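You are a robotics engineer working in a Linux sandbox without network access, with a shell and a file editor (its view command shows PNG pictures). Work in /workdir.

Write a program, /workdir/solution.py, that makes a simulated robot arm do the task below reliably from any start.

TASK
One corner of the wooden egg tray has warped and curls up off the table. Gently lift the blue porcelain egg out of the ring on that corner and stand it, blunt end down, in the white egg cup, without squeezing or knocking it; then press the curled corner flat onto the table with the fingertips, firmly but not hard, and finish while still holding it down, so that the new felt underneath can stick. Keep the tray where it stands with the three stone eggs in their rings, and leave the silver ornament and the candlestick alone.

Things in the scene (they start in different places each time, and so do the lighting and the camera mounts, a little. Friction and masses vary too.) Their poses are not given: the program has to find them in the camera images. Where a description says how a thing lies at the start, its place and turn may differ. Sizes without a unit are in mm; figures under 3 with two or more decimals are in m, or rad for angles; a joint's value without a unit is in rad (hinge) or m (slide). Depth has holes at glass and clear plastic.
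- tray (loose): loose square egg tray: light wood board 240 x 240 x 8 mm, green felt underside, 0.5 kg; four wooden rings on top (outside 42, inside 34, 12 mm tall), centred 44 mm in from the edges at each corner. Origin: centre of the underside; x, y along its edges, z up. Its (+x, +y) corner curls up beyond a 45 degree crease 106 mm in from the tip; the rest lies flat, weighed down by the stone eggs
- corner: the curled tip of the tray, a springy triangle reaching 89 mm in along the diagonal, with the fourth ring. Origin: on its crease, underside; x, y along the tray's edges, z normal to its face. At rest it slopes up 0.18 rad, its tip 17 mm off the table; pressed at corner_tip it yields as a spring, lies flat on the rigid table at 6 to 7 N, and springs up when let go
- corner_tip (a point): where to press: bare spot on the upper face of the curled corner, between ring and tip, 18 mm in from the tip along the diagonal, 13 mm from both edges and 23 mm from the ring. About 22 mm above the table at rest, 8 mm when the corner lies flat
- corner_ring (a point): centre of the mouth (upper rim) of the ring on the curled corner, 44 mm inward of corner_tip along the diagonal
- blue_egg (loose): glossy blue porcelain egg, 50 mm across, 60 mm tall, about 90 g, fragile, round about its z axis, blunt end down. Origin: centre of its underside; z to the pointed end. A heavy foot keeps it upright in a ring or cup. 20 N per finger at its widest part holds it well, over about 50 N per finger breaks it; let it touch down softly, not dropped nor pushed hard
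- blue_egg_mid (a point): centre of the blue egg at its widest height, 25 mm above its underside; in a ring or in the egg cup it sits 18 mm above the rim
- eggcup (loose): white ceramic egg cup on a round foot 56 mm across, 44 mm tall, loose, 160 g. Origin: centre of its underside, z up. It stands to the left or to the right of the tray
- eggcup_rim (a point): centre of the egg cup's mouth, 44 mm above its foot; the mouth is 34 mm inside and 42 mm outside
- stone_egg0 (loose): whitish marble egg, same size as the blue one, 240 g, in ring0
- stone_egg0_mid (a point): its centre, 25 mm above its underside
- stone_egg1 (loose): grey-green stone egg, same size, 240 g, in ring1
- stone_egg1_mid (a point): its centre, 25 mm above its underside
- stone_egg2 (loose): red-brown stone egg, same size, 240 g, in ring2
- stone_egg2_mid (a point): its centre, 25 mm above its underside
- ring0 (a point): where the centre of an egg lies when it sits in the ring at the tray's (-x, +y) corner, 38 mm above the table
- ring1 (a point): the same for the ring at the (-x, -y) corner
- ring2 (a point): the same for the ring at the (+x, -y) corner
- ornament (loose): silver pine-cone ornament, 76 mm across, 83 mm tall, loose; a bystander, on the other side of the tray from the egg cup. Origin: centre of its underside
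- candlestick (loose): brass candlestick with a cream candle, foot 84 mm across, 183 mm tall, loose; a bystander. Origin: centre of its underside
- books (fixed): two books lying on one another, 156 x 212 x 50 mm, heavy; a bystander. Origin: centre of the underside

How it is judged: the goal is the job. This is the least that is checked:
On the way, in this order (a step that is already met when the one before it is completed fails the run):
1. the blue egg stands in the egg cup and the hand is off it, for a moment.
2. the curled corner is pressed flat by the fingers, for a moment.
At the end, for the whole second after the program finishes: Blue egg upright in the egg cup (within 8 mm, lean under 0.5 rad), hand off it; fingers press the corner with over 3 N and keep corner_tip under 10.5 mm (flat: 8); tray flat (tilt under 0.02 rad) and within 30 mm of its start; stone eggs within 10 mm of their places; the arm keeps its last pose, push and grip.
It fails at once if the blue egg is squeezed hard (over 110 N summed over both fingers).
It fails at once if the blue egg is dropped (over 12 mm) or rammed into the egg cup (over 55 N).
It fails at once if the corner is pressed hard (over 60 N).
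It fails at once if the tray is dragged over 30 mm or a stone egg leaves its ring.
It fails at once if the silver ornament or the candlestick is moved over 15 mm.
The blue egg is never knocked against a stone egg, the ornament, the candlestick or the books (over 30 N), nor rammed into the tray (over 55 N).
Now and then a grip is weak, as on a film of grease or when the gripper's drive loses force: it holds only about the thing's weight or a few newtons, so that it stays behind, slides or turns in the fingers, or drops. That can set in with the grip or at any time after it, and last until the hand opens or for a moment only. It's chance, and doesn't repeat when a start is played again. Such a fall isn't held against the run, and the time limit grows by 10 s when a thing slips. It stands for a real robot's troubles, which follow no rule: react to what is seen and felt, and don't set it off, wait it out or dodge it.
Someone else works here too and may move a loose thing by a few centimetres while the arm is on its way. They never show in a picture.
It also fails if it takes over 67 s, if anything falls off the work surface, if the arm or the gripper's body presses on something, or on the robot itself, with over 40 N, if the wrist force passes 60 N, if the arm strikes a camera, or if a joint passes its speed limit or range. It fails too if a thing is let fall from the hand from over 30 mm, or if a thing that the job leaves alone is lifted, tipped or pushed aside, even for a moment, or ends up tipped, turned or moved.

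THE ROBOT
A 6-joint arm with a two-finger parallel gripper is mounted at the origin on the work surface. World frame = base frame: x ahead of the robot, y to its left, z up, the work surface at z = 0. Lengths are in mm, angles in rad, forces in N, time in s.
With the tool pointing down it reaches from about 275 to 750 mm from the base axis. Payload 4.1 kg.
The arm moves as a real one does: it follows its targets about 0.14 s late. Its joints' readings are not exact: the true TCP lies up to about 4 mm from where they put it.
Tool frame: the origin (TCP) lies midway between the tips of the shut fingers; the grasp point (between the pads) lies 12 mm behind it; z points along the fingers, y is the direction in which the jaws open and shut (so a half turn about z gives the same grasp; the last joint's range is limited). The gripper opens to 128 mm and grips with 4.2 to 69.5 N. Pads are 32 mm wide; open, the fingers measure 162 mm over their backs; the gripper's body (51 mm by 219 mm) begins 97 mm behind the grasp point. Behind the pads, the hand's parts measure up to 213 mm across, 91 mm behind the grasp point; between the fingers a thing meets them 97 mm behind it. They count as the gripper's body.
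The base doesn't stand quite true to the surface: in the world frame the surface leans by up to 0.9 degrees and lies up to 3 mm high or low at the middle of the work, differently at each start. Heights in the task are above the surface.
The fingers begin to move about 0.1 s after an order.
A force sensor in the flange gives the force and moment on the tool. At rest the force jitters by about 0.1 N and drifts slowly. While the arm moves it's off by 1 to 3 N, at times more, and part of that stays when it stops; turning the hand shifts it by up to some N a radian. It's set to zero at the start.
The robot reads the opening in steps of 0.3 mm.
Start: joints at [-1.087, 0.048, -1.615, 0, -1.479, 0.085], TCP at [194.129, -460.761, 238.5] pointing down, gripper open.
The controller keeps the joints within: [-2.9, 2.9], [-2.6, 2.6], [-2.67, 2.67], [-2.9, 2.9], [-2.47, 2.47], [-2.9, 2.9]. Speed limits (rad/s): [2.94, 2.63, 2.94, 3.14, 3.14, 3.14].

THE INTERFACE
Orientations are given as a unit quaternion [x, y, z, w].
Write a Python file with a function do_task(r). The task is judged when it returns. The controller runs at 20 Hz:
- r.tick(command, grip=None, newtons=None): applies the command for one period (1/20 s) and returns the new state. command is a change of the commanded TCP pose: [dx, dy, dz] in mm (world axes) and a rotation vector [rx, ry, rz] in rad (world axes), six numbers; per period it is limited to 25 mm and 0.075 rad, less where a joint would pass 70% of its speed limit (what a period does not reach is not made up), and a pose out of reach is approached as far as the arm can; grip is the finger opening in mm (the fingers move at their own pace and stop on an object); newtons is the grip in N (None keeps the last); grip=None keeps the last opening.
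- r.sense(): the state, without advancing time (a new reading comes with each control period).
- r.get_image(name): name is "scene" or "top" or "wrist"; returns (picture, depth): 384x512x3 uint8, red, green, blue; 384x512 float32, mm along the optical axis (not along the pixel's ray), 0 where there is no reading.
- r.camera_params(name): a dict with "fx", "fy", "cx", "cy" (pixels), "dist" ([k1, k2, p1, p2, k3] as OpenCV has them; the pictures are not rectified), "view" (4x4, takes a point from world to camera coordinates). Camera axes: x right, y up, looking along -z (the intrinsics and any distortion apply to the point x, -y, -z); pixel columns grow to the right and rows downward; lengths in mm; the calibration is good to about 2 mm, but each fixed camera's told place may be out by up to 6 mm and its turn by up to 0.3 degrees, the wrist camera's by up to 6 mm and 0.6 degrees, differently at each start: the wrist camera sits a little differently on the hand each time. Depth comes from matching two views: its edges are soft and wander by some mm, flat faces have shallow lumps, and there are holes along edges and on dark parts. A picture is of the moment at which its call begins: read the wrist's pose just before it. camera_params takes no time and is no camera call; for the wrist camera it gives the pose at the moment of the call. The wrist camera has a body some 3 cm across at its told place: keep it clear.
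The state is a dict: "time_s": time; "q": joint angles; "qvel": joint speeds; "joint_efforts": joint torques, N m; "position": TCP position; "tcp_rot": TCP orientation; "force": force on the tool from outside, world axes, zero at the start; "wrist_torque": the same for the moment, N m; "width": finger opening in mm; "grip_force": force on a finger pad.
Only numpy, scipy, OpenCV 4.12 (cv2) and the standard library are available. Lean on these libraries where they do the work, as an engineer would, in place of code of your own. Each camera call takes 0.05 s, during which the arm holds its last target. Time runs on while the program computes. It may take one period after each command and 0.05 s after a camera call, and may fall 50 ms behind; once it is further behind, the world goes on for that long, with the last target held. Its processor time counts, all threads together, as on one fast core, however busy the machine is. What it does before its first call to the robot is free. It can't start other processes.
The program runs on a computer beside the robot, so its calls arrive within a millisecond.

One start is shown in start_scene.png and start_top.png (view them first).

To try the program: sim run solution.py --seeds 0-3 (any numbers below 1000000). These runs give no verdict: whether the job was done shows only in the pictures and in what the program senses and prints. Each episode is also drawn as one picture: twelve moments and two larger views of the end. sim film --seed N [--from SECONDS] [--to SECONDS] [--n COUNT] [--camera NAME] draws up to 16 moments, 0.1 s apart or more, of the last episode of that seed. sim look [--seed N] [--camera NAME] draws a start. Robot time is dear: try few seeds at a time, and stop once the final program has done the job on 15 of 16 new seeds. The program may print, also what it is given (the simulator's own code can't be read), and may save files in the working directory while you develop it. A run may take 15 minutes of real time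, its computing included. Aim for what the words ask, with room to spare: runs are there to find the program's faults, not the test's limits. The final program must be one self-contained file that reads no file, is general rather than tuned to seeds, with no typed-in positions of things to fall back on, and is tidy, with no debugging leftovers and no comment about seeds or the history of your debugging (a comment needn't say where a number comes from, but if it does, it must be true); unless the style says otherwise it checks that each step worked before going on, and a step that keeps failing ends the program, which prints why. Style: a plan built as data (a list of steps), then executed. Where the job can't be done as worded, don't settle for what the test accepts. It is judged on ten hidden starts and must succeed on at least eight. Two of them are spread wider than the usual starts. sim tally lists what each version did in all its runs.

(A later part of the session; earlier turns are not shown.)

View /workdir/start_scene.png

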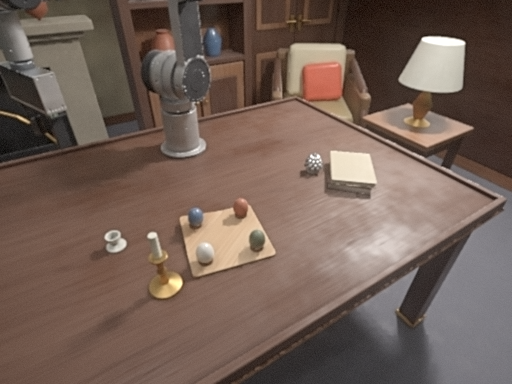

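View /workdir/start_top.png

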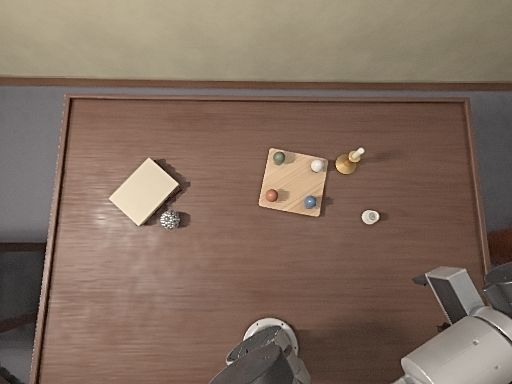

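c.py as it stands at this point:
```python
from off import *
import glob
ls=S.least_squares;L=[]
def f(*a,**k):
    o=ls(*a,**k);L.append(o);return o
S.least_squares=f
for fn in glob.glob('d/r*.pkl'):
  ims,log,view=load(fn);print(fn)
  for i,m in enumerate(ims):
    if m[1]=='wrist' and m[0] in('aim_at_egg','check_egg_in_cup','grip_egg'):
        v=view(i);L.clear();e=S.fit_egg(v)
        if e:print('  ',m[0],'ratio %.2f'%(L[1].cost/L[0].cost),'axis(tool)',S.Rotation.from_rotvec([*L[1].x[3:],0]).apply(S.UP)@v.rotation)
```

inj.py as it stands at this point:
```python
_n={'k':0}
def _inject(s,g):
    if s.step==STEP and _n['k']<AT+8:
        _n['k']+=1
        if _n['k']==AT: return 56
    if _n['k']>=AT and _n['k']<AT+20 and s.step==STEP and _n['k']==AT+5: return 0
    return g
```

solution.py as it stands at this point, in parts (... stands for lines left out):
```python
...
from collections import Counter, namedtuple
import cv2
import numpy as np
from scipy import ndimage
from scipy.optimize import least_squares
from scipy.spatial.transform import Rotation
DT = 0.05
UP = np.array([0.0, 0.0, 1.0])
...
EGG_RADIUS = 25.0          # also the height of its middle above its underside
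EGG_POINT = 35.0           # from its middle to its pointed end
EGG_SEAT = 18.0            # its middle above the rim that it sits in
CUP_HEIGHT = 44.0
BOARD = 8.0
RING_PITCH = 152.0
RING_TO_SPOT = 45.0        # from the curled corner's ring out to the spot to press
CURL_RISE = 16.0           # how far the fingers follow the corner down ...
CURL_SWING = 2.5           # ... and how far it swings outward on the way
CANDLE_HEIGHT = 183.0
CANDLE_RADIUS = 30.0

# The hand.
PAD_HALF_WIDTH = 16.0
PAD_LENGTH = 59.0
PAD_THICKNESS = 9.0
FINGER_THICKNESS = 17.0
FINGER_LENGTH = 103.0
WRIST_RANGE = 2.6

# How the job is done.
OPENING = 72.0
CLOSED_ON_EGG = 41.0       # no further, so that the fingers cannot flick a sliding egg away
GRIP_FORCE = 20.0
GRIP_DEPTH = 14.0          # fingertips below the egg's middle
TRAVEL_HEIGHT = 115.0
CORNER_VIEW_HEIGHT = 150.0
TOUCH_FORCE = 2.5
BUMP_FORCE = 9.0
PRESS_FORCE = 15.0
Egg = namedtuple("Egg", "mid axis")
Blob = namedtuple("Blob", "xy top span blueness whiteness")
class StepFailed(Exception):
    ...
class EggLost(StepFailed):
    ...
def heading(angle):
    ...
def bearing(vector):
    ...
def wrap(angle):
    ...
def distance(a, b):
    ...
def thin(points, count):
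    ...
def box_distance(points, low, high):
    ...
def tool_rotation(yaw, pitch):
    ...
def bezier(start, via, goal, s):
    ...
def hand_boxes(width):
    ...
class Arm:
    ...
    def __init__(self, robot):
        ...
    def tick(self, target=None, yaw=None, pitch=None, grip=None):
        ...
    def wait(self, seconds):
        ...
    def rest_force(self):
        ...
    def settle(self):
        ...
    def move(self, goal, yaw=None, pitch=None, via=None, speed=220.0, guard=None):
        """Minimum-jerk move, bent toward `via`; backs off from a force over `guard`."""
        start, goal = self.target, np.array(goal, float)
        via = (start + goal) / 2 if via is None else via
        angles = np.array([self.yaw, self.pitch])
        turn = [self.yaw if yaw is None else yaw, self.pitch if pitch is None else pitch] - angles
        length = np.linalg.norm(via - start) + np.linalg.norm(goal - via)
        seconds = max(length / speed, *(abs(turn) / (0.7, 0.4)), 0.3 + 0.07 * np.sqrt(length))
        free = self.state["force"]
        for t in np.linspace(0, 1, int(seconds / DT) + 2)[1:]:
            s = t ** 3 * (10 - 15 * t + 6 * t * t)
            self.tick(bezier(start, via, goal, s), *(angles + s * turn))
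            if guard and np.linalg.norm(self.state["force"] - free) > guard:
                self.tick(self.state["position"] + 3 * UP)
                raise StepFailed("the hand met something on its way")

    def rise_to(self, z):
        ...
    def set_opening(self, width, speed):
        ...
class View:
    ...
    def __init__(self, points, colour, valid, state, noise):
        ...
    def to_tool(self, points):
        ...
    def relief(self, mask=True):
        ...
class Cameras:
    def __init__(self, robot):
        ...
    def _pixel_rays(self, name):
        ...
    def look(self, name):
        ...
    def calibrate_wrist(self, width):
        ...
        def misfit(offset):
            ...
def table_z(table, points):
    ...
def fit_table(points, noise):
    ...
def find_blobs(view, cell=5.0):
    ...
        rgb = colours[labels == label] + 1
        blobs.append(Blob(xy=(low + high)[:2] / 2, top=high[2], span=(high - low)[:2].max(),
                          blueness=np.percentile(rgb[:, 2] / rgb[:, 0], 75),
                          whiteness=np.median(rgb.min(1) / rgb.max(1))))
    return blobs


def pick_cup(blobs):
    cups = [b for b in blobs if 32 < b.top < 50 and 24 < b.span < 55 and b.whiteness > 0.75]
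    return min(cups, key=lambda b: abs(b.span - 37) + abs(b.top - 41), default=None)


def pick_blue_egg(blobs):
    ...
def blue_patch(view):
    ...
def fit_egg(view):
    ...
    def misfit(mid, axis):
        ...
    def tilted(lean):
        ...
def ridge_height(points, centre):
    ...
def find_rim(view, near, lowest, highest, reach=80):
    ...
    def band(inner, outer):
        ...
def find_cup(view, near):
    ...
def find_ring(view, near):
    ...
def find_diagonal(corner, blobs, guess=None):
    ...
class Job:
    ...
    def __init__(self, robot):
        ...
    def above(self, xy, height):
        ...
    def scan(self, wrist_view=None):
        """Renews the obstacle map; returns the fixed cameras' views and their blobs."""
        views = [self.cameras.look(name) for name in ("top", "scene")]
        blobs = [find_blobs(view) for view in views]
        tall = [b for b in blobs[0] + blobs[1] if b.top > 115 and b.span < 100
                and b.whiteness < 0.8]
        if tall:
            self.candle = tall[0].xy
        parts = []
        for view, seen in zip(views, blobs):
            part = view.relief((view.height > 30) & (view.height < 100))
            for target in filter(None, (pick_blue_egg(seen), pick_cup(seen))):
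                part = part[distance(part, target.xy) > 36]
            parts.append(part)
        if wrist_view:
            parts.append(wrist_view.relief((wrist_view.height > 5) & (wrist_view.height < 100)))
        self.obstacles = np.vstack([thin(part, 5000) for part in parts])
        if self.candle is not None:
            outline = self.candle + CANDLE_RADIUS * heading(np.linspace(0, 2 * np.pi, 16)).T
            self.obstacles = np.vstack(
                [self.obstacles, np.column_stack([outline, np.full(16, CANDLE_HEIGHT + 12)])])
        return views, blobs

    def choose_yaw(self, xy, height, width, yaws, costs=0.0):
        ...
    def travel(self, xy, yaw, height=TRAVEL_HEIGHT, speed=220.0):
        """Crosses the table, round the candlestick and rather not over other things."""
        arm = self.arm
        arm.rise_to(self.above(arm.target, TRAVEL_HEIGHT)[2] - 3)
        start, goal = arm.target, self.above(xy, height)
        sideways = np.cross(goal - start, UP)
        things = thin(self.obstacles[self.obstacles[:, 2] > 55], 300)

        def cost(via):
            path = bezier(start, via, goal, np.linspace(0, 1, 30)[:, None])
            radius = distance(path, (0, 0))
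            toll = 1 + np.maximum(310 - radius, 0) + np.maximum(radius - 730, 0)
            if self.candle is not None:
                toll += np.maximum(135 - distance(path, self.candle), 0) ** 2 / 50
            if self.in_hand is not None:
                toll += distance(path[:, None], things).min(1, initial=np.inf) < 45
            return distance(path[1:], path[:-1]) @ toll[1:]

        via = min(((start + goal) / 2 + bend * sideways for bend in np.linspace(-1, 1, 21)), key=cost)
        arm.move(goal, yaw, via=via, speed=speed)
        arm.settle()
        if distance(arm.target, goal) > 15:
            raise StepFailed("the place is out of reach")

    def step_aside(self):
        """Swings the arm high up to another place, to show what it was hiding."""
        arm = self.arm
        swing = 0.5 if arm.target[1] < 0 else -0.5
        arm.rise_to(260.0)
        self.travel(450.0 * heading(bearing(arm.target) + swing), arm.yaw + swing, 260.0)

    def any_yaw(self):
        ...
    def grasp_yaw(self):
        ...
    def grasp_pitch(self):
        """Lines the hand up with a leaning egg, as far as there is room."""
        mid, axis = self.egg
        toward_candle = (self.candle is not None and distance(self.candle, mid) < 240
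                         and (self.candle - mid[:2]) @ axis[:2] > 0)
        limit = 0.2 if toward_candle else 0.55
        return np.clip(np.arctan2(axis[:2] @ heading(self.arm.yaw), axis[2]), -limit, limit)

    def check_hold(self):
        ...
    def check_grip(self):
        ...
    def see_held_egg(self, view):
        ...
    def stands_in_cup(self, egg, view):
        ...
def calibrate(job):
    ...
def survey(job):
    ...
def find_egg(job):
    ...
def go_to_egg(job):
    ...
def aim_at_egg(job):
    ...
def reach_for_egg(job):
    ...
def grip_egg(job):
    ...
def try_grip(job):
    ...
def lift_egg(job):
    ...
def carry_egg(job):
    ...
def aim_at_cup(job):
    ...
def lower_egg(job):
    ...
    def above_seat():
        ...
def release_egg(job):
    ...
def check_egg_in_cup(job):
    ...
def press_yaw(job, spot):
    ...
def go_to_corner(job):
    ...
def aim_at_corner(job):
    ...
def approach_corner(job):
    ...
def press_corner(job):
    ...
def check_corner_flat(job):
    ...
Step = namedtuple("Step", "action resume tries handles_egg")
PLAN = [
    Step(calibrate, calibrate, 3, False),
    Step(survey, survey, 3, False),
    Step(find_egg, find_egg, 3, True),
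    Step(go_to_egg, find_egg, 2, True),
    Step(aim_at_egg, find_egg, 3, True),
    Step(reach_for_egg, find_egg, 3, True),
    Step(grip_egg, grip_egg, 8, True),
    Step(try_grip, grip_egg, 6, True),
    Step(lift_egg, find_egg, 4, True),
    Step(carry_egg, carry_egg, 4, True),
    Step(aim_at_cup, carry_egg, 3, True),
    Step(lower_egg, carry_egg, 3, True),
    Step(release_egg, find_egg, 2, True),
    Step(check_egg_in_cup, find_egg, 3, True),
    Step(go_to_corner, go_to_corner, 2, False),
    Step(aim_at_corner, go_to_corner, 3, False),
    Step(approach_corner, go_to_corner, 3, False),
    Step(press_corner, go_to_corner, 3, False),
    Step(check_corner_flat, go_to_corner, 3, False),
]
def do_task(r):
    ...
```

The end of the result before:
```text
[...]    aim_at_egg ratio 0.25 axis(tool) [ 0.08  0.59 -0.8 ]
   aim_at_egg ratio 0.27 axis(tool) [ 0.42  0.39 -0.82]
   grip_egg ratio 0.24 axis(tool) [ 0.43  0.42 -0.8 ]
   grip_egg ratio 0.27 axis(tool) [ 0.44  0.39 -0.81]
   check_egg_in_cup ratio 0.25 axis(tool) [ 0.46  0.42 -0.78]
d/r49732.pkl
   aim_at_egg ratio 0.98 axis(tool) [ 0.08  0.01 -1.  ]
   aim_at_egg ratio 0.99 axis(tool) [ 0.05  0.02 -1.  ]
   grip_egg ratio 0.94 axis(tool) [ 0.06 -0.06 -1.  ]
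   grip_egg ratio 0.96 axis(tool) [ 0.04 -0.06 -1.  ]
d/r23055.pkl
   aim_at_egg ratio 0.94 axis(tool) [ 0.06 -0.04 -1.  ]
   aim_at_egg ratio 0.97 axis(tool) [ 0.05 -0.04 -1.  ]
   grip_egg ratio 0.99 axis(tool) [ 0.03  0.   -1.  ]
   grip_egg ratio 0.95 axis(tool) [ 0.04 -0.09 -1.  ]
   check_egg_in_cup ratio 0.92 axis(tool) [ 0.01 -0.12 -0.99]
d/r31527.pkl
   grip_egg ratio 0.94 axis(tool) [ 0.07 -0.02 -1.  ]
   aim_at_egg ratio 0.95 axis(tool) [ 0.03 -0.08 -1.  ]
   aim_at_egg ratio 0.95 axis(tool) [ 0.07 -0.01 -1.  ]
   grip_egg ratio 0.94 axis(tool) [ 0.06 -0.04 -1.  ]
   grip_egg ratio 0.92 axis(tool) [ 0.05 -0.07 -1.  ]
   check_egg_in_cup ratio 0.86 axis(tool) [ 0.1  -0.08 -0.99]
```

```bash
cd /workdir; rm d/r*; sed -i 's/AT+5: return 0/AT+5: return 41/' inj.py; t(){ (cat solution.py hooks.py inj.py | sed 's/^VERB=True/VERB=False/'; echo "STEP='$1';AT=$2") > dev.py; sim run dev.py --seeds $3 | cut -c1-135 | grep -v -e calibrate -e survey; }; t lift_egg 11 10; t lower_egg 1 13; python3 c.py
```

```text
seed 10: ran (40.58 s, 0.13 s of it while the program computed)
  peaks (forces smoothed over 0.04 s; joint_speed as a share of its limit): {'wrist_N': 19.19, 'joint_speed': 0.41}
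  printed:
      0.7 find_egg          [ 194.1 -460.7  238.3] yaw -1.17 w 128.5 g 0.0 dF [-0.4  0.  -0.3] max 0.5 
      3.7 go_to_egg         [518.4 133.1 115.3] yaw -1.17 w 72.1 g 0.0 dF [ 0.2 -0.1  0.3] max 2.6 
      4.7 aim_at_egg        [518.  132.1 104. ] yaw -1.17 w 72.1 g 0.0 dF [-0.3 -0.4 -0.3] max 1.0 
      6.0 reach_for_egg     [518.6 132.1  30.4] yaw -1.17 w 72.1 g 0.0 dF [ 0.3  0.7 -0.6] max 1.5 
      7.2 grip_egg          [518.5 132.   30.3] yaw -1.17 w 49.1 g 20.0 dF [-1.  -0.4  1.7] max 2.1 
      8.0 try_grip          [518.9 132.1  39.8] yaw -1.17 w 49.1 g 20.0 dF [ 0.5  0.1 -2.2] max 2.6 
      9.0 lift_egg          [519.6 132.4 113.4] yaw -1.17 w 44.8 g 0.0 dF [-0.1 -0.1  1.8] max 2.5 
      9.0 carry_egg         [519.2 132.2 114.1] yaw -1.17 w 42.4 g 0.0 dF [ 0.6  0.3 -0.1] max 0.7 
    9.0 s, carry_egg: the egg has left the fingers
     10.9 find_egg          [518.3 131.9 169.4] yaw -1.17 w 72.1 g 0.0 dF [-0.3 -0.1 -0.7] max 2.3 
     13.0 go_to_egg         [520.9 128.2 114.5] yaw 0.05 w 72.1 g 0.0 dF [ 1.2 -2.3  0.7] max 3.8 
     16.3 aim_at_egg        [518.3 131.9 104.5] yaw -1.35 w 72.1 g 0.0 dF [-1.1  2.3 -0.8] max 3.6 
     17.9 reach_for_egg     [516.9 139.   32.6] yaw -1.35 w 72.1 g 0.0 dF [0.1 1.1 0.7] max 3.0 
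     19.1 grip_egg          [516.6 139.3  32.1] yaw -1.35 w 49.1 g 20.0 dF [-0.6 -0.9  0.6] max 1.6 
     19.9 try_grip          [517.2 139.1  41.7] yaw -1.35 w 49.1 g 20.0 dF [-0.1  0.5 -1.2] max 1.7 
     21.3 lift_egg          [516.3 140.7 114.5] yaw -1.35 w 49.1 g 20.0 dF [ 0.5 -0.6 -0.8] max 3.3 
     23.6 carry_egg         [404.  347.9 118.1] yaw 0.05 w 49.1 g 20.0 dF [ 0.9 -2.8  0. ] max 3.4 
     24.8 aim_at_cup        [421.6 346.2 118.3] yaw 0.05 w 49.1 g 20.0 dF [0.3 0.4 0.5] max 1.4 
     27.7 lower_egg         [421.3 346.5  52.2] yaw 0.05 w 49.1 g 20.0 dF [0.3 0.  0.7] max 4.3 
     29.5 release_egg       [422.2 347.6 152.1] yaw 0.05 w 72.1 g 0.0 dF [-0.4  0.2 -0.2] max 2.4 
     29.7 check_egg_in_cup  [420.8 346.2 152.2] yaw 0.05 w 72.1 g 0.0 dF [-0.4 -0.2 -0.3] max 0.6 
     31.5 go_to_corner      [516.2 132.6 149.6] yaw 0.50 w 72.1 g 0.0 dF [ 1.   0.1 -0.2] max 2.6 
     32.5 aim_at_corner     [493.5 175.1 121. ] yaw 0.52 w 0.5 g 0.0 dF [-0.  -0.1  0.2] max 1.9 (array([493.17, 176.4 ,   9.84]), np.f
     33.9 approach_corner   [493.8 176.6  38.9] yaw 0.52 w 0.5 g 0.0 dF [ 0.7 -0.6  0.3] max 2.0 
     39.1 press_corner      [491.6 178.6   8.4] yaw 0.52 w 0.5 g 7.1 dF [ 0.2 -0.7 14.7] max 19.8 
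     39.2 check_corner_flat [491.6 178.6   8.4] yaw 0.52 w 0.5 g 7.1 dF [0. 0. 0.] max 0.0 ('tip h', np.float64(7.050889687584039), np.
    The egg stands in the cup and the corner is held flat.
    d/r14021.pkl
seed 10 drawn, picture: /workdir/pics/film_34_10.png
1 run
seed 13: stopped at 33.90 s: the arm or the gripper's body pressed on something with over 40 N (33.9 s, 0.05 s of it while the program 
  peaks (forces smoothed over 0.04 s; joint_speed as a share of its limit): {'wrist_N': 45.56, 'joint_speed': 0.64}; upsets: ['eggcup w
  printed:
      0.7 find_egg          [ 193.9 -460.3  238. ] yaw -1.17 w 128.5 g 0.0 dF [ 0.5  0.1 -0.1] max 0.5 
      3.1 go_to_egg         [ 510.4 -110.3  122.1] yaw -2.22 w 72.1 g 0.0 dF [1.8 2.7 1.2] max 4.6 
      4.2 aim_at_egg        [ 507.  -114.3  111.6] yaw -2.39 w 72.1 g 0.0 dF [ 0.9  0.  -0.7] max 2.2 
      5.6 reach_for_egg     [ 507.2 -114.5   28.1] yaw -2.39 w 72.1 g 0.0 dF [ 0.1 -0.4 -0.2] max 1.3 
      6.8 grip_egg          [ 506.8 -114.5   27.8] yaw -2.39 w 49.1 g 20.0 dF [-0.6  0.8  1.5] max 2.0 
      7.6 try_grip          [ 507.3 -114.5   37.3] yaw -2.39 w 49.1 g 20.0 dF [ 0.7 -0.7 -2.6] max 3.5 
      8.6 lift_egg          [ 508.4 -114.7  120.6] yaw -2.39 w 49.1 g 20.0 dF [0.1 0.5 0.2] max 1.8 
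     10.3 carry_egg         [ 608.5 -272.7  121.2] yaw -2.39 w 49.1 g 20.0 dF [-0.7  0.1 -0.3] max 2.4 
     11.6 aim_at_cup        [ 570.1 -317.4  120.5] yaw -2.39 w 49.1 g 20.0 dF [-0.  -0.1 -0.1] max 2.0 
     12.2 lower_egg         [ 570.4 -317.4   99.9] yaw -2.39 w 42.4 g 0.0 dF [-0.3 -0.   1.6] max 2.3 
    12.2 s, lower_egg: the egg has left the fingers
     14.2 find_egg          [ 569.6 -317.1  173. ] yaw -2.39 w 72.1 g 0.0 dF [ 0.8 -0.2 -0.6] max 2.2 
     16.6 go_to_egg         [ 700.  -400.   119.3] yaw -2.04 w 72.1 g 0.0 dF [-1.2 -0.6  0.1] max 3.0 
     20.0 aim_at_egg        [ 723.5 -410.4  108. ] yaw -2.22 w 72.1 g 0.0 dF [0.4 0.4 0.5] max 3.0 
     21.7 reach_for_egg     [ 725.8 -411.6    5.2] yaw -2.22 w 72.1 g 0.0 dF [ 0.5 -0.1 -0.2] max 1.7 
     22.9 grip_egg          [ 725.5 -411.4    4.1] yaw -2.22 w 49.1 g 20.0 dF [0.2 0.3 0.5] max 0.8 
     23.7 try_grip          [ 725.9 -411.6   14.1] yaw -2.22 w 49.1 g 20.0 dF [-0.7 -0.6 -2. ] max 2.8 
     24.8 lift_egg          [ 724.6 -411.   125.7] yaw -2.22 w 49.1 g 20.0 dF [-0.1 -0.5  2.1] max 2.3 
     26.9 carry_egg         [ 588.  -311.4  119.1] yaw -2.92 w 49.1 g 20.0 dF [ 1.9  0.8 -2.3] max 4.3 
     27.9 aim_at_cup        [ 568.5 -316.3  118.6] yaw -2.92 w 49.1 g 20.0 dF [1.1 0.3 1. ] max 1.9 
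     31.1 lower_egg         [ 570.  -315.8   43.2] yaw -2.92 w 49.1 g 20.0 dF [-0.2 -2.3  5.5] max 5.9 
     32.9 release_egg       [ 571.  -316.   155.4] yaw -2.92 w 72.1 g 0.0 dF [-0.2  2.1 -3.6] max 8.0 
     33.1 check_egg_in_cup  [ 569.5 -315.4  152.7] yaw -2.92 w 72.1 g 0.0 dF [ 0.1  0.6 -1.3] max 1.6 
    Exception ignored in: <_io.TextIOWrapper mode='rw' encoding='UTF-8'>
    Traceback (most recent call last):
    BrokenPipeError: [Errno 32] Broken pipe
seed 13 drawn, picture: /workdir/pics/film_35_13.png
1 run
d/r14021.pkl
   aim_at_egg ratio 0.27 axis(tool) [-0.07  0.57 -0.82]
   aim_at_egg ratio 0.32 axis(tool) [ 0.54  0.18 -0.82]
   aim_at_egg ratio 0.31 axis(tool) [ 0.55  0.18 -0.82]
   grip_egg ratio 0.63 axis(tool) [ 0.01  0.16 -0.99]
   grip_egg ratio 0.57 axis(tool) [ 0.    0.19 -0.98]
   check_egg_in_cup ratio 0.77 axis(tool) [ 0.17  0.13 -0.98]
```

View /workdir/pics/film_35_13.png

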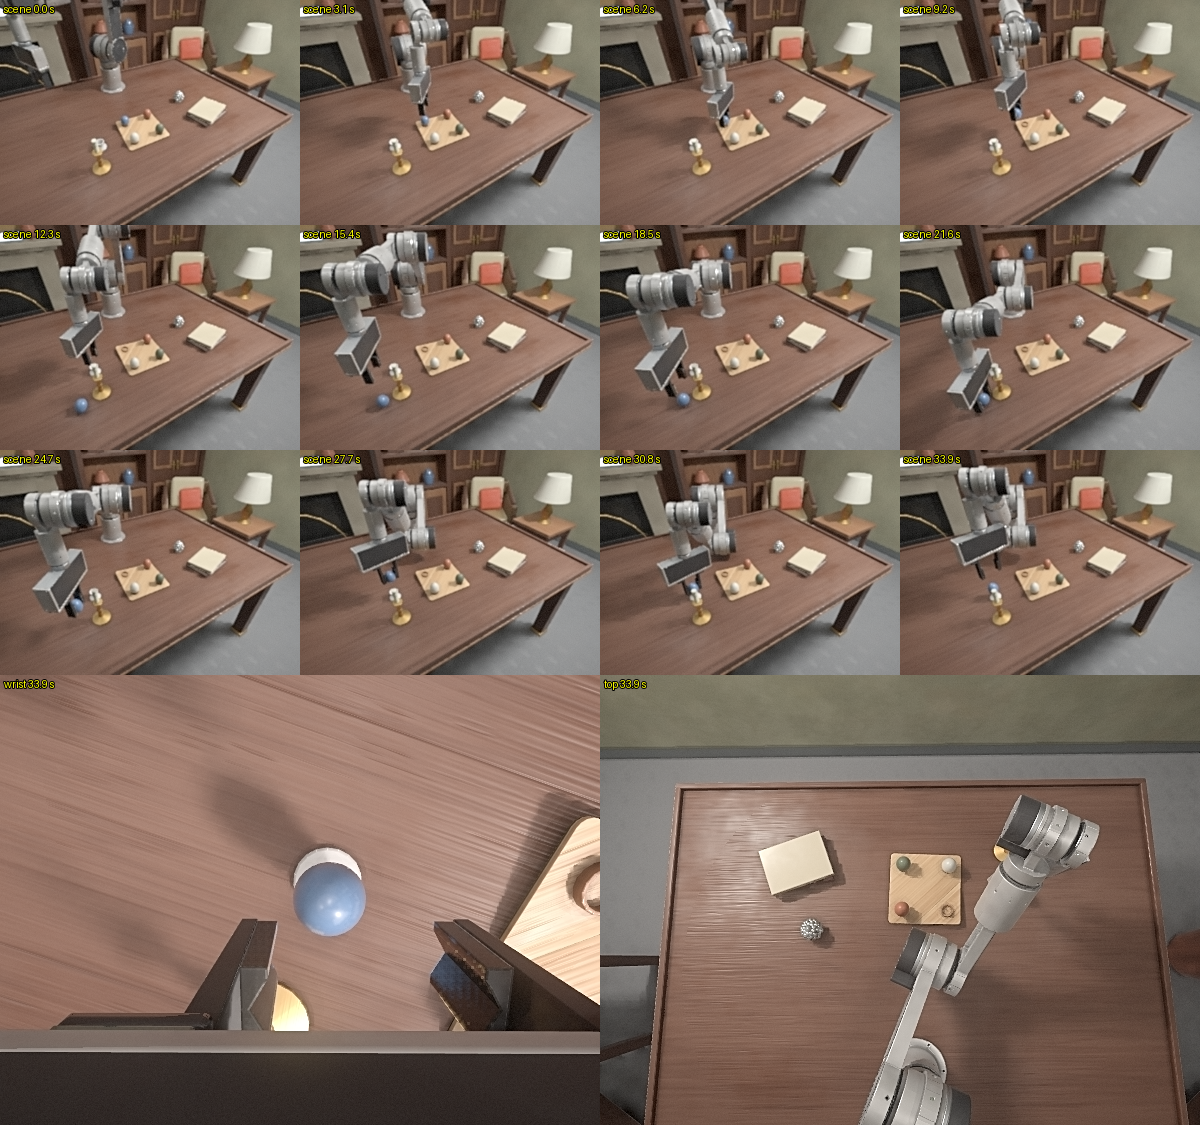

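```bash
cd /workdir; python3 - <<'E'
s=open('solution.py').read()
def rep(a,b):
    global s
    assert s.count(a)==1,a
    s=s.replace(a,b)
def between(a,b,new):
    global s
    i=s.index(a);j=s.index(b,i);s=s[:i]+new+s[j:]
rep('''WRIST_RANGE = 2.6
''','''WRIST_RANGE = 2.6
REACH = (265.0, 785.0)     # short of full stretch, where the elbow could flip
''')
rep('# The hand.','# The robot.')
rep('''        via = (start + goal) / 2 if via is None else via
''','''        if not within_reach(goal):
            raise StepFailed("the place is out of reach")
        via = (start + goal) / 2 if via is None else via
''')
rep('''def thin(''','''def within_reach(point):
    return REACH[0] < distance(point, (0, 0)) < REACH[1]


def thin(''')
rep('''            raise StepFailed("the place is out of reach")

    def step_aside''','''            raise StepFailed("the arm has not arrived")

    def step_aside''')
rep('''        arm.rise_to(260.0)
''','')
between('        toward_candle =','        return np.clip(np.arctan2','''        lean = heading(bearing(axis))
        room = within_reach(mid[:2] + 160 * lean) and (
            self.candle is None or distance(self.candle, mid[:2] + 80 * lean) > 160)
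        limit = 0.55 if room else 0.2
''')
between('        tall = [b','        parts = []','''        for blob in blobs[1] + blobs[0]:
            if is_candlestick(blob) and (self.candle is None or distance(blob.xy, self.candle) < 70):
                self.candle = blob.xy
''')
rep('''def pick_cup(''','''def is_candlestick(blob):
    return blob.top > 115 and blob.span < 100 and blob.whiteness < 0.8 and blob.blueness < 1


def pick_cup(''')
s=s.replace('height < 100)','height < 90)')
open('solution.py','w').write(s)
E
cat solution.py
```

```text
"""Stand the blue egg in the egg cup, then hold the tray's curled corner flat.

The fixed cameras give a rough map. The wrist camera, calibrated against the
fingers, measures each target just before the hand goes down on it, and every
descent is guarded by the force sensor. The job itself is PLAN, at the end.
Units: mm, rad, N, s. The tool's yaw is the bearing of its x axis. It points
straight down, except that it pitches about the jaw axis to take a leaning egg.
"""
from collections import Counter, namedtuple

import cv2
import numpy as np
from scipy import ndimage
from scipy.optimize import least_squares
from scipy.spatial.transform import Rotation

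DT = 0.05
UP = np.array([0.0, 0.0, 1.0])

# The things.
EGG_RADIUS = 25.0          # also the height of its middle above its underside
EGG_POINT = 35.0           # from its middle to its pointed end
EGG_SEAT = 18.0            # its middle above the rim that it sits in
CUP_HEIGHT = 44.0
BOARD = 8.0
RING_PITCH = 152.0
RING_TO_SPOT = 45.0        # from the curled corner's ring out to the spot to press
CURL_RISE = 16.0           # how far the fingers follow the corner down ...
CURL_SWING = 2.5           # ... and how far it swings outward on the way
CANDLE_HEIGHT = 183.0
CANDLE_RADIUS = 30.0

# The robot.
PAD_HALF_WIDTH = 16.0
PAD_LENGTH = 59.0
PAD_THICKNESS = 9.0
FINGER_THICKNESS = 17.0
FINGER_LENGTH = 103.0
WRIST_RANGE = 2.6
REACH = (265.0, 785.0)     # short of full stretch, where the elbow could flip

# How the job is done.
OPENING = 72.0
CLOSED_ON_EGG = 41.0       # no further, so that the fingers cannot flick a sliding egg away
GRIP_FORCE = 20.0
GRIP_DEPTH = 14.0          # fingertips below the egg's middle
TRAVEL_HEIGHT = 115.0
CORNER_VIEW_HEIGHT = 150.0
TOUCH_FORCE = 2.5
BUMP_FORCE = 9.0
PRESS_FORCE = 15.0

Egg = namedtuple("Egg", "mid axis")
Blob = namedtuple("Blob", "xy top span blueness whiteness")


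class StepFailed(Exception):
    """A step did not work; the plan says where to take it up again."""


class EggLost(StepFailed):
    """The egg is not in the fingers, and has to be looked for."""


def heading(angle):
    return np.array([np.cos(angle), np.sin(angle)])


def bearing(vector):
    return np.arctan2(vector[1], vector[0])


def wrap(angle):
    return (angle + np.pi) % (2 * np.pi) - np.pi


def distance(a, b):
    """Horizontal distance between points, or arrays of points."""
    return np.linalg.norm(np.asarray(a)[..., :2] - np.asarray(b)[..., :2], axis=-1)


def within_reach(point):
    return REACH[0] < distance(point, (0, 0)) < REACH[1]


def thin(points, count):
    return points[::max(1, len(points) // count)]


def box_distance(points, low, high):
    """Signed distance from points to an axis-aligned box."""
    excess = np.maximum(np.array(low) - points, points - np.array(high))
    return np.linalg.norm(np.maximum(excess, 0), axis=-1) + np.minimum(excess.max(-1), 0)


def tool_rotation(yaw, pitch):
    """Pointing down; a positive pitch leans the hand toward its own x axis."""
    return Rotation.from_euler("ZYX", [yaw, pitch, np.pi])


def bezier(start, via, goal, s):
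    return (1 - s) ** 2 * start + 2 * s * (1 - s) * via + s * s * goal


def hand_boxes(width):
    """Fingers, body and wrist camera as boxes in the tool frame."""
    inner, outer = width / 2, width / 2 + FINGER_THICKNESS
    return [((-PAD_HALF_WIDTH, inner, -FINGER_LENGTH), (PAD_HALF_WIDTH, outer, 0)),
            ((-PAD_HALF_WIDTH, -outer, -FINGER_LENGTH), (PAD_HALF_WIDTH, -inner, 0)),
            ((-27, -110, -300), (27, 110, -FINGER_LENGTH)),
            ((27, -45, -300), (90, 0, -170))]


# ------------------------------------------------------------------------ motion

class Arm:
    """Keeps track of the commanded pose and moves it smoothly."""

    def __init__(self, robot):
        self.robot = robot
        self.state = robot.sense()
        self.target = np.array(self.state["position"])
        self.yaw = self.state["q"][0] - self.state["q"][5]
        self.pitch = 0.0
        self.watch = None  # called after each period; may raise StepFailed

    def tick(self, target=None, yaw=None, pitch=None, grip=None):
        target = self.target if target is None else np.array(target, float)
        yaw = self.yaw if yaw is None else yaw
        pitch = self.pitch if pitch is None else pitch
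        turn = tool_rotation(yaw, pitch) * tool_rotation(self.yaw, self.pitch).inv()
        self.state = self.robot.tick([*(target - self.target), *turn.as_rotvec()],
                                     grip=grip, newtons=GRIP_FORCE)
        self.target, self.yaw, self.pitch = target, yaw, pitch
        if self.watch:
            self.watch()

    def wait(self, seconds):
        for _ in range(round(seconds / DT)):
            self.tick()

    def rest_force(self):
        readings = []
        for _ in range(5):
            self.tick()
            readings.append(self.state["force"])
        return np.mean(readings, axis=0)

    def settle(self):
        """Waits for the arm to stand still in free air, and takes up its real pose."""
        trail = []
        for _ in range(24):
            self.tick()
            trail.append(self.state["position"])
            if len(trail) >= 6 and np.ptp(trail[-5:], axis=0).max() < 0.5:
                break
        position = np.mean(trail[-5:], axis=0)
        if np.linalg.norm(position - self.target) > 1.5:
            self.target = position
        tool_x = Rotation.from_quat(self.state["tcp_rot"]).apply([1, 0, 0])
        yaw_error = wrap(bearing(tool_x) - self.yaw)
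        if abs(yaw_error) > 0.02:
            self.yaw += yaw_error

    def move(self, goal, yaw=None, pitch=None, via=None, speed=220.0, guard=None):
        """Minimum-jerk move, bent toward `via`; backs off from a force over `guard`."""
        start, goal = self.target, np.array(goal, float)
        if not within_reach(goal):
            raise StepFailed("the place is out of reach")
        via = (start + goal) / 2 if via is None else via
        angles = np.array([self.yaw, self.pitch])
        turn = [self.yaw if yaw is None else yaw, self.pitch if pitch is None else pitch] - angles
        length = np.linalg.norm(via - start) + np.linalg.norm(goal - via)
        seconds = max(length / speed, *(abs(turn) / (0.7, 0.4)), 0.3 + 0.07 * np.sqrt(length))
        free = self.state["force"]
        for t in np.linspace(0, 1, int(seconds / DT) + 2)[1:]:
            s = t ** 3 * (10 - 15 * t + 6 * t * t)
            self.tick(bezier(start, via, goal, s), *(angles + s * turn))
            if guard and np.linalg.norm(self.state["force"] - free) > guard:
                self.tick(self.state["position"] + 3 * UP)
                raise StepFailed("the hand met something on its way")

    def rise_to(self, z):
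        if self.target[2] < z - 1:
            self.move([*self.target[:2], z], pitch=0.0, speed=150.0)

    def set_opening(self, width, speed):
        """Moves the fingers at `speed` and waits for them to stop."""
        start = self.state["width"]
        for grip in np.linspace(start, width, int(abs(width - start) / speed / DT) + 2)[1:]:
            self.tick(grip=grip)
        self.wait(0.3)


# ------------------------------------------------------------------------ vision

class View:
    """One picture as world points, leaving out the hand and blurred depth edges."""

    def __init__(self, points, colour, valid, state, noise):
        self.points, self.colour = points, colour.astype(np.float32)
        self.position = state["position"]
        self.rotation = Rotation.from_quat(state["tcp_rot"]).as_matrix()
        self.measured = valid
        x, y, z = np.moveaxis(points, -1, 0)
        self.valid = (valid & (x > 60) & (x < 850) & (abs(y) < 680) & (np.hypot(x, y) > 190)
                      & (z > -40) & (z < CANDLE_HEIGHT + 25))
        near = self.valid & (z > self.position[2] - 15)
        local = self.to_tool(points[near])
        gap = np.min([box_distance(local, *box) for box in hand_boxes(state["width"])], axis=0)
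        self.off_hand = self.valid.copy()
        self.off_hand[near] = gap > 15
        self.valid[near] = gap > 2.5
        self.table = fit_table(points[::6, ::6][self.off_hand[::6, ::6]], noise)
        self.height = z - table_z(self.table, points)

    def to_tool(self, points):
        return (points - self.position) @ self.rotation

    def relief(self, mask=True):
        """The points off the hand as (x, y, height above the table)."""
        mask = self.off_hand & mask
        return np.column_stack([self.points[mask][:, :2], self.height[mask]])


class Cameras:
    def __init__(self, robot):
        self.robot = robot
        self.wrist_offset = np.zeros(3)  # the wrist camera's mounting error, tool frame
        self.rays = {name: self._pixel_rays(name) for name in ("top", "scene", "wrist")}

    def _pixel_rays(self, name):
        p = self.robot.camera_params(name)
        matrix = np.array([[p["fx"], 0, p["cx"]], [0, p["fy"], p["cy"]], [0, 0, 1]])
        pixels = np.mgrid[:512, :384].T.reshape(-1, 1, 2).astype(np.float32)
        x, y = cv2.undistortPoints(pixels, matrix, np.array(p["dist"])).reshape(-1, 2).T
        return np.stack([x, -y, -np.ones_like(x)], axis=-1).reshape(384, 512, 3)

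    def look(self, name):
        state = self.robot.sense()
        pose = np.linalg.inv(self.robot.camera_params(name)["view"])
        colour, depth = self.robot.get_image(name)
        if name == "wrist":
            pose[:3, 3] += Rotation.from_quat(state["tcp_rot"]).apply(self.wrist_offset)
        points = cv2.transform(self.rays[name] * depth[..., None], pose[:3])
        kernel = np.ones((3, 3), np.uint8)
        spread = (cv2.dilate(depth, kernel)
                  - cv2.erode(np.where(depth > 0, depth, np.float32(1e5)), kernel))
        return View(points, colour, (depth > 0) & (spread < 0.05 * depth), state,
                    noise=1.0 if name == "wrist" else 3.0)

    def calibrate_wrist(self, width):
        """Shifts the wrist camera so that the fingers appear where they are."""
        view = self.look("wrist")
        local = view.to_tool(view.points[view.measured])
        seen = local[(abs(local[:, 0]) < 28) & (abs(abs(local[:, 1]) - width / 2 - 8) < 20)
                     & (abs(local[:, 2] + 46) < 34)]
        if len(seen) < 500:
            raise StepFailed("the wrist camera does not see the fingers")
        seen = thin(seen, 1500)

        def misfit(offset):
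            p = seen + offset
            p[:, 1] = abs(p[:, 1]) - width / 2
            far_corner = (PAD_HALF_WIDTH, FINGER_THICKNESS, 0)
            return np.minimum(
                box_distance(p, (-PAD_HALF_WIDTH, 0, -PAD_LENGTH), far_corner),
                box_distance(p, (-PAD_HALF_WIDTH, PAD_THICKNESS, -FINGER_LENGTH), far_corner))

        fit = least_squares(misfit, np.zeros(3), loss="soft_l1", f_scale=0.5)
        if np.median(abs(fit.fun)) > 1.5:
            raise StepFailed("the fingers do not look as they should")
        self.wrist_offset += fit.x


def table_z(table, points):
    points = np.asarray(points)
    return table[0] * points[..., 0] + table[1] * points[..., 1] + table[2]


def fit_table(points, noise):
    """The lowest well-supported level plane, as (a, b, c) of z = a x + b y + c."""
    if len(points) < 100:
        raise StepFailed("the table is not in view")
    points = thin(points, 1500).astype(float)
    design, z = np.column_stack([points[:, :2], np.ones(len(points))]), points[:, 2]
    triples = np.random.default_rng(0).integers(len(points), size=(400, 3))
    planes = (np.linalg.pinv(design[triples]) @ z[triples][..., None])[..., 0]
    above = z - planes @ design.T
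    score = (abs(above) < noise).sum(1) - 6 * (above < -2.5 * noise).sum(1)
    score[abs(planes[:, :2]).max(1) > 0.05] = -10 * len(points)
    plane = planes[score.argmax()]
    for _ in range(2):
        on = abs(z - design @ plane) < 1.5 * noise
        plane = np.linalg.lstsq(design[on], z[on], rcond=None)[0]
    return plane


def find_blobs(view, cell=5.0):
    """The separate things that stand higher than the tray."""
    mask = view.off_hand & (view.height > 30)
    points, colours = view.relief(mask), view.colour[mask]
    if not len(points):
        return []
    cells = tuple(((points[:, :2] - points[:, :2].min(0)) / cell).astype(int).T)
    grid = np.zeros(np.max(cells, axis=1) + 1, bool)
    grid[cells] = True
    labels = ndimage.label(grid, np.ones((3, 3)))[0][cells]
    blobs = []
    for label in np.flatnonzero(np.bincount(labels) >= 15):
        low, high = np.percentile(points[labels == label], [3, 97], axis=0)
        rgb = colours[labels == label] + 1
        blobs.append(Blob(xy=(low + high)[:2] / 2, top=high[2], span=(high - low)[:2].max(),
                          blueness=np.percentile(rgb[:, 2] / rgb[:, 0], 75),
                          whiteness=np.median(rgb.min(1) / rgb.max(1))))
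    return blobs


def is_candlestick(blob):
    return blob.top > 115 and blob.span < 100 and blob.whiteness < 0.8 and blob.blueness < 1


def pick_cup(blobs):
    cups = [b for b in blobs if 32 < b.top < 50 and 24 < b.span < 55 and b.whiteness > 0.75]
    return min(cups, key=lambda b: abs(b.span - 37) + abs(b.top - 41), default=None)


def pick_blue_egg(blobs):
    eggs = [b for b in blobs if 42 < b.top < 105 and b.blueness > 1.04]
    return max(eggs, key=lambda b: b.blueness, default=None)


def blue_patch(view):
    """The points of the largest blue patch above the table, or None."""
    red, green, blue = np.moveaxis(view.colour, -1, 0)
    mask = (blue > 1.15 * red + 3) & (blue > green) & view.valid & (view.height > 8)
    labels, count = ndimage.label(mask)
    if not count:
        return None
    patch = view.points[labels == np.bincount(labels[mask]).argmax()]
    return patch.astype(float) if len(patch) >= 200 else None


def fit_egg(view):
    """The blue egg in a wrist view, or None."""
    points = blue_patch(view)
    if points is None:
        return None
    points = thin(points, 700)

    def misfit(mid, axis):
        offset = points - mid
        along = offset @ axis
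        across_squared = (offset ** 2).sum(1) - along ** 2
        stretch = np.where(along > 0, EGG_RADIUS / EGG_POINT, 1.0)
        return np.sqrt(across_squared + (along * stretch) ** 2) - EGG_RADIUS

    def tilted(lean):
        return Rotation.from_rotvec([*lean, 0]).apply(UP)

    robust = dict(loss="soft_l1", f_scale=0.5, max_nfev=25)
    fit = least_squares(lambda p: misfit(p, UP), np.median(points, 0) - EGG_RADIUS * UP, **robust)
    egg = Egg(fit.x, UP)
    free = least_squares(lambda p: misfit(p[:3], tilted(p[3:])), [*fit.x, 0, 0], **robust)
    if np.linalg.norm(free.x[3:]) > 0.3 and free.cost < 0.85 * fit.cost:
        fit, egg = free, Egg(free.x[:3], tilted(free.x[3:]))
    return egg if np.median(abs(fit.fun)) < 1.2 else None


def ridge_height(points, centre):
    """How far a 34/42 mm rim about `centre` stands proud in its weaker visible sectors."""
    radius = distance(points, centre)
< truncated lines 373-502 >
...[i] += 0.05 * (40 - clearance) ** 2
        return yaws[costs.argmin()]

    def travel(self, xy, yaw, height=TRAVEL_HEIGHT, speed=220.0):
        """Crosses the table, round the candlestick and rather not over other things."""
        arm = self.arm
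        arm.rise_to(self.above(arm.target, TRAVEL_HEIGHT)[2] - 3)
        start, goal = arm.target, self.above(xy, height)
        sideways = np.cross(goal - start, UP)
        things = thin(self.obstacles[self.obstacles[:, 2] > 55], 300)

        def cost(via):
            path = bezier(start, via, goal, np.linspace(0, 1, 30)[:, None])
            radius = distance(path, (0, 0))
            toll = 1 + np.maximum(310 - radius, 0) + np.maximum(radius - 730, 0)
            if self.candle is not None:
                toll += np.maximum(135 - distance(path, self.candle), 0) ** 2 / 50
            if self.in_hand is not None:
                toll += distance(path[:, None], things).min(1, initial=np.inf) < 45
            return distance(path[1:], path[:-1]) @ toll[1:]

        via = min(((start + goal) / 2 + bend * sideways for bend in np.linspace(-1, 1, 21)), key=cost)
        arm.move(goal, yaw, via=via, speed=speed)
        arm.settle()
        if distance(arm.target, goal) > 15:
            raise StepFailed("the arm has not arrived")

    def step_aside(self):
        """Swings the arm high up to another place, to show what it was hiding."""
        arm = self.arm
        swing = 0.5 if arm.target[1] < 0 else -0.5
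        self.travel(450.0 * heading(bearing(arm.target) + swing), arm.yaw + swing, 260.0)

    def any_yaw(self):
        return self.arm.yaw + np.arange(-18, 19) * np.pi / 18

    def grasp_yaw(self):
        """A yaw with the jaws across the egg's lean, or else across the corner's slope."""
        mid, axis = self.egg
        yaws = self.any_yaw()
        if axis[2] < 1:
            costs = 60.0 * np.sin(yaws - bearing(axis)) ** 2
        else:
            costs = 12.0 * np.sin(yaws - self.diagonal) ** 2 * (distance(mid, self.ring) < 60)
        height = mid[2] - table_z(self.table, mid) - GRIP_DEPTH
        return self.choose_yaw(mid, height, OPENING, yaws, costs)

    def grasp_pitch(self):
        """Lines the hand up with a leaning egg, as far as there is room."""
        mid, axis = self.egg
        lean = heading(bearing(axis))
        room = within_reach(mid[:2] + 160 * lean) and (
            self.candle is None or distance(self.candle, mid[:2] + 80 * lean) > 160)
        limit = 0.55 if room else 0.2
        return np.clip(np.arctan2(axis[:2] @ heading(self.arm.yaw), axis[2]), -limit, limit)

    def check_hold(self):
        if self.arm.state["width"] < CLOSED_ON_EGG + 3:
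            raise EggLost("the egg has left the fingers")

    def check_grip(self):
        if self.arm.state["grip_force"] < GRIP_FORCE / 2:
            raise StepFailed("the grip is weak")

    def see_held_egg(self, view):
        """Renews where the egg sits in the fingers."""
        self.check_hold()
        egg = fit_egg(view)
        if egg and np.linalg.norm(view.to_tool(egg.mid)) < 35:
            self.in_hand = view.to_tool(egg.mid)

    def stands_in_cup(self, egg, view):
        height = egg.mid[2] - table_z(view.table, egg.mid)
        return (abs(height - CUP_HEIGHT - EGG_SEAT) < 4 and distance(egg.mid, self.cup) < 80
                and egg.axis[2] > np.cos(0.38))


def calibrate(job):
    job.cameras.calibrate_wrist(job.arm.state["width"])


def survey(job):
    """Rough places of the tray and the cup, from the fixed cameras."""
    views, blobs = job.scan()
    job.table = views[0].table
    for seen in reversed(blobs):
        cup, egg = pick_cup(seen), pick_blue_egg(seen)
        diagonal = find_diagonal(egg.xy, seen) if egg else None
        if cup:
            job.cup = cup.xy
        if diagonal is not None:
            job.ring, job.diagonal = egg.xy, diagonal
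    if job.ring is None or job.cup is None:
        job.step_aside()
        raise StepFailed("the egg cup is not seen" if job.cup is None else "the tray is not seen")


def find_egg(job):
    """Gets the open hand clear and finds the egg, be it in its ring or where it fell."""
    arm = job.arm
    job.in_hand = None
    if arm.state["width"] < OPENING - 5:
        arm.set_opening(OPENING, speed=120.0)
    arm.rise_to(job.above(arm.target, 170.0)[2])
    arm.settle()
    view = job.cameras.look("wrist")
    _, blobs = job.scan(view)
    for seen in (find_blobs(view), *blobs):
        egg = pick_blue_egg(seen)
        if egg:
            job.egg = Egg(job.above(egg.xy, max(egg.top - EGG_POINT, EGG_RADIUS)), UP)
            return
    job.step_aside()
    raise StepFailed("the blue egg is not seen")


def go_to_egg(job):
    job.arm.tick(grip=OPENING)
    job.travel(job.egg.mid, job.grasp_yaw(), speed=260.0)


def aim_at_egg(job):
    """Centres the hand over the egg, until two looks in a row agree."""
    arm = job.arm
    for attempt in range(8):
        view = job.cameras.look("wrist")
        egg = fit_egg(view)
        if egg is None:
            raise StepFailed("the blue egg is not under the hand")
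        shift = distance(egg.mid, job.egg.mid)
        job.egg = egg
        job.in_cup = job.stands_in_cup(egg, view)
        if job.in_cup or (attempt and shift < 1.5 and distance(egg.mid, arm.target) < 2.5):
            return
        if attempt == 0 or shift > 15:
            job.scan(view)
        arm.move(job.above(egg.mid, TRAVEL_HEIGHT - 10), job.grasp_yaw())
        arm.settle()
    raise StepFailed("the egg does not keep still")


def reach_for_egg(job):
    arm, pitch = job.arm, job.grasp_pitch()
    tips = job.egg.mid + tool_rotation(arm.yaw, pitch).apply([0, 0, GRIP_DEPTH])
    arm.move(tips, pitch=pitch, speed=70.0, guard=BUMP_FORCE)
    arm.wait(0.2)


def grip_egg(job):
    """Centres the open fingers on the egg's widest part and closes them slowly."""
    arm = job.arm
    if arm.state["width"] < OPENING - 5:
        arm.set_opening(OPENING, speed=60.0)
    view = job.cameras.look("wrist")
    egg = fit_egg(view)
    if egg is None or distance(view.to_tool(egg.mid), (0, 0)) > 10:
        raise EggLost("the egg is not between the fingers")
    error = egg.mid + view.rotation @ (0, 0, GRIP_DEPTH) - view.position
    if np.linalg.norm(error) > 2.5:
        arm.move(view.position + error, guard=BUMP_FORCE)
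        arm.wait(0.2)
    job.in_hand = np.array([0.0, 0.0, -GRIP_DEPTH])
    arm.set_opening(CLOSED_ON_EGG, speed=45.0)
    arm.wait(0.1)
    job.see_held_egg(job.cameras.look("wrist"))
    job.check_grip()


def try_grip(job):
    """Lifts a little, to see that the egg comes along; if not, sets it back."""
    arm = job.arm
    seat, gripped = arm.target, job.in_hand
    arm.move(seat + 9 * UP)
    arm.wait(0.2)
    job.see_held_egg(job.cameras.look("wrist"))
    slide = np.clip(job.in_hand[2] - gripped[2], 0, 9)
    try:
        if slide > 2:
            raise StepFailed("the egg slides in the fingers")
        job.check_grip()
    except StepFailed:
        arm.move(seat + (slide + 1) * UP, speed=10.0)
        arm.wait(0.1)
        raise


def lift_egg(job):
    job.arm.watch = job.check_hold
    job.arm.rise_to(job.above(job.arm.target, TRAVEL_HEIGHT)[2])


def carry_egg(job):
    """Stops short of the cup, so that the egg does not hide it from the camera."""
    job.arm.watch = job.check_hold
    yaw = job.choose_yaw(job.cup, CUP_HEIGHT, OPENING, job.any_yaw())
    job.travel(job.cup - 20 * heading(yaw), yaw, speed=180.0)


def aim_at_cup(job):
    """Brings the egg, wherever it sits in the fingers, over the cup's mouth."""
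    arm = job.arm
    arm.watch = job.check_hold
    for _ in range(5):
        view = job.cameras.look("wrist")
        job.see_held_egg(view)
        rim = find_cup(view, job.cup)
        if rim is None:
            cup = pick_cup(sum(job.scan()[1], []))
            if cup:
                job.cup = cup.xy
            raise StepFailed("the egg cup is not under the hand")
        job.cup = rim
        job.rim = np.array([*rim, table_z(view.table, rim) + CUP_HEIGHT])
        egg_offset = view.rotation @ job.in_hand
        if distance(view.position + egg_offset, rim) < 2:
            return
        arm.move([*(rim - egg_offset[:2]), arm.target[2]])
        arm.settle()
    raise StepFailed("the egg does not stay over the cup")


def lower_egg(job):
    """Creeps down the last stretch until the cup is felt to take the egg."""
    arm = job.arm
    arm.watch = job.check_hold

    def above_seat():
        """Where the egg is relative to its seat, from a fresh look at it in the fingers."""
        view = job.cameras.look("wrist")
        job.see_held_egg(view)
        return view.position + view.rotation @ job.in_hand - job.rim - EGG_SEAT * UP

    arm.move(arm.target - (above_seat()[2] - 15) * UP, speed=70.0, guard=BUMP_FORCE)
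    arm.wait(0.25)
    seated = arm.state["position"] - above_seat()
    arm.move(seated + 3 * UP, guard=BUMP_FORCE)
    arm.wait(0.2)
    free = arm.rest_force()
    while arm.target[2] > seated[2] - 7:
        arm.tick(arm.target - 5.0 * DT * UP)
        if arm.state["force"][2] - free[2] > TOUCH_FORCE:
            arm.tick([*arm.target[:2], arm.state["position"][2]])
            break
    arm.wait(0.1)
    if abs(above_seat()[2]) > 3:
        raise StepFailed("the egg has not come down into the cup's mouth")


def release_egg(job):
    arm = job.arm
    arm.set_opening(OPENING, speed=50.0)
    job.in_hand = None
    arm.rise_to(job.above(arm.target, CORNER_VIEW_HEIGHT)[2])


def check_egg_in_cup(job):
    job.arm.wait(0.2)
    view = job.cameras.look("wrist")
    egg = fit_egg(view)
    job.in_cup = egg is not None and job.stands_in_cup(egg, view)
    if not job.in_cup:
        raise StepFailed("the egg does not stand upright in the cup")


def press_yaw(job, spot):
    """The shut fingertips are about square; one side faces the ring, best kept in view."""
    yaws = job.diagonal + np.arange(-6, 7) * np.pi / 2
    hides_ring = np.cos(yaws - job.diagonal) > 0.5
    return job.choose_yaw(spot, BOARD, 0.0, yaws, 8.0 * hides_ring)


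def go_to_corner(job):
    arm = job.arm
    arm.rise_to(job.above(arm.target, CORNER_VIEW_HEIGHT)[2])
    arm.tick(grip=OPENING)
    yaw = press_yaw(job, job.ring + RING_TO_SPOT * heading(job.diagonal))
    job.travel(job.ring, yaw, CORNER_VIEW_HEIGHT, speed=260.0)


def aim_at_corner(job):
    """Finds the empty ring and the tray's diagonal, and shuts the fingers over the spot."""
    arm = job.arm
    view = job.cameras.look("wrist")
    ring = find_ring(view, job.ring)
    if ring is None:
        raise StepFailed("the empty ring is not seen")
    job.scan(view)
    job.ring = ring
    whole_stones = [blob for blob in find_blobs(view) if blob.top > 69]
    diagonal = find_diagonal(ring, whole_stones, job.diagonal)
    if diagonal is not None:
        job.diagonal = diagonal
    spot = job.ring + RING_TO_SPOT * heading(job.diagonal)
    job.spot = np.array([*spot, table_z(view.table, spot) + BOARD])
    arm.tick(grip=0)
    arm.move([*spot, arm.target[2] - 30], press_yaw(job, spot))


def approach_corner(job):
    arm = job.arm
    arm.move(job.spot + (CURL_RISE + 12) * UP, speed=100.0, guard=BUMP_FORCE)
    arm.settle()
    view = job.cameras.look("wrist")
    ring = find_ring(view, job.ring)
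    if ring is not None and distance(ring, job.ring) > 5:
        job.ring = ring
        raise StepFailed("the tray has been moved")


def press_corner(job):
    """Follows the springy corner along its arc to the table and builds up the force."""
    arm = job.arm
    free = arm.rest_force()
    give = np.zeros(2)  # yielding sideways keeps the tray from being dragged
    steady, felt_spring = 0, False
    for _ in range(round(8 / DT)):
        force = arm.state["force"] - free
        push, gap = force[2], arm.state["position"][2] - job.spot[2]
        felt_spring |= gap > 2 and push > TOUCH_FORCE
        if gap < 0 and not felt_spring:
            raise StepFailed("the fingers have missed the corner")
        steady = steady + 1 if abs(push - PRESS_FORCE) < 2 else 0
        if steady >= 10:
            return
        if push < 0.65 * PRESS_FORCE:
            speed = np.clip(2.5 * (arm.target[2] - job.spot[2]), 2.0, 15.0)
        else:
            speed = np.clip(0.3 * (PRESS_FORCE - push), -3.0, 3.0)
        if push > TOUCH_FORCE:
            give = np.clip(give + 0.4 * DT * force[:2], -3.0, 3.0)
        z = arm.target[2] - speed * DT
        swing = CURL_SWING * np.clip(1 - (z - job.spot[2]) / CURL_RISE, 0, 1)
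        arm.tick([*(job.spot[:2] + swing * heading(job.diagonal) + give), z])
    raise StepFailed("the pressing force does not settle")


def check_corner_flat(job):
    """The fingertips must be one board's thickness above the table."""
    view = job.cameras.look("wrist")
    height = view.position[2] - table_z(view.table, view.position)
    if abs(height - BOARD) > 2.5:
        raise StepFailed(f"the fingertips have stopped {height:.1f} mm above the table")


# ---------------------------------------------------------------------- the plan

# `resume` is the step to go on from when this one fails, `tries` how often it may
# fail; steps that handle the egg are passed over once it stands in the cup.
Step = namedtuple("Step", "action resume tries handles_egg")

PLAN = [
    Step(calibrate, calibrate, 3, False),
    Step(survey, survey, 3, False),
    Step(find_egg, find_egg, 3, True),
    Step(go_to_egg, find_egg, 2, True),
    Step(aim_at_egg, find_egg, 3, True),
    Step(reach_for_egg, find_egg, 3, True),
    Step(grip_egg, grip_egg, 8, True),
    Step(try_grip, grip_egg, 6, True),
    Step(lift_egg, find_egg, 4, True),
    Step(carry_egg, carry_egg, 4, True),
    Step(aim_at_cup, carry_egg, 3, True),
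    Step(lower_egg, carry_egg, 3, True),
    Step(release_egg, find_egg, 2, True),
    Step(check_egg_in_cup, find_egg, 3, True),
    Step(go_to_corner, go_to_corner, 2, False),
    Step(aim_at_corner, go_to_corner, 3, False),
    Step(approach_corner, go_to_corner, 3, False),
    Step(press_corner, go_to_corner, 3, False),
    Step(check_corner_flat, go_to_corner, 3, False),
]


def do_task(r):
    job = Job(r)
    actions = [step.action for step in PLAN]
    failures = Counter()
    index = 0
    while index < len(PLAN):
        step = PLAN[index]
        index += 1
        if step.handles_egg and job.in_cup:
            continue
        name = step.action.__name__
        try:
            step.action(job)
        except StepFailed as error:
            failures[name] += 1
            print(f"{r.sense()['time_s']:.1f} s, {name}: {error}")
            if failures[name] >= step.tries:
                print(f"Giving up: {name} keeps failing.")
                return
            index = actions.index(find_egg if isinstance(error, EggLost) else step.resume)
        finally:
            job.arm.watch = None
    print("The egg stands in the cup and the corner is held flat.")
```

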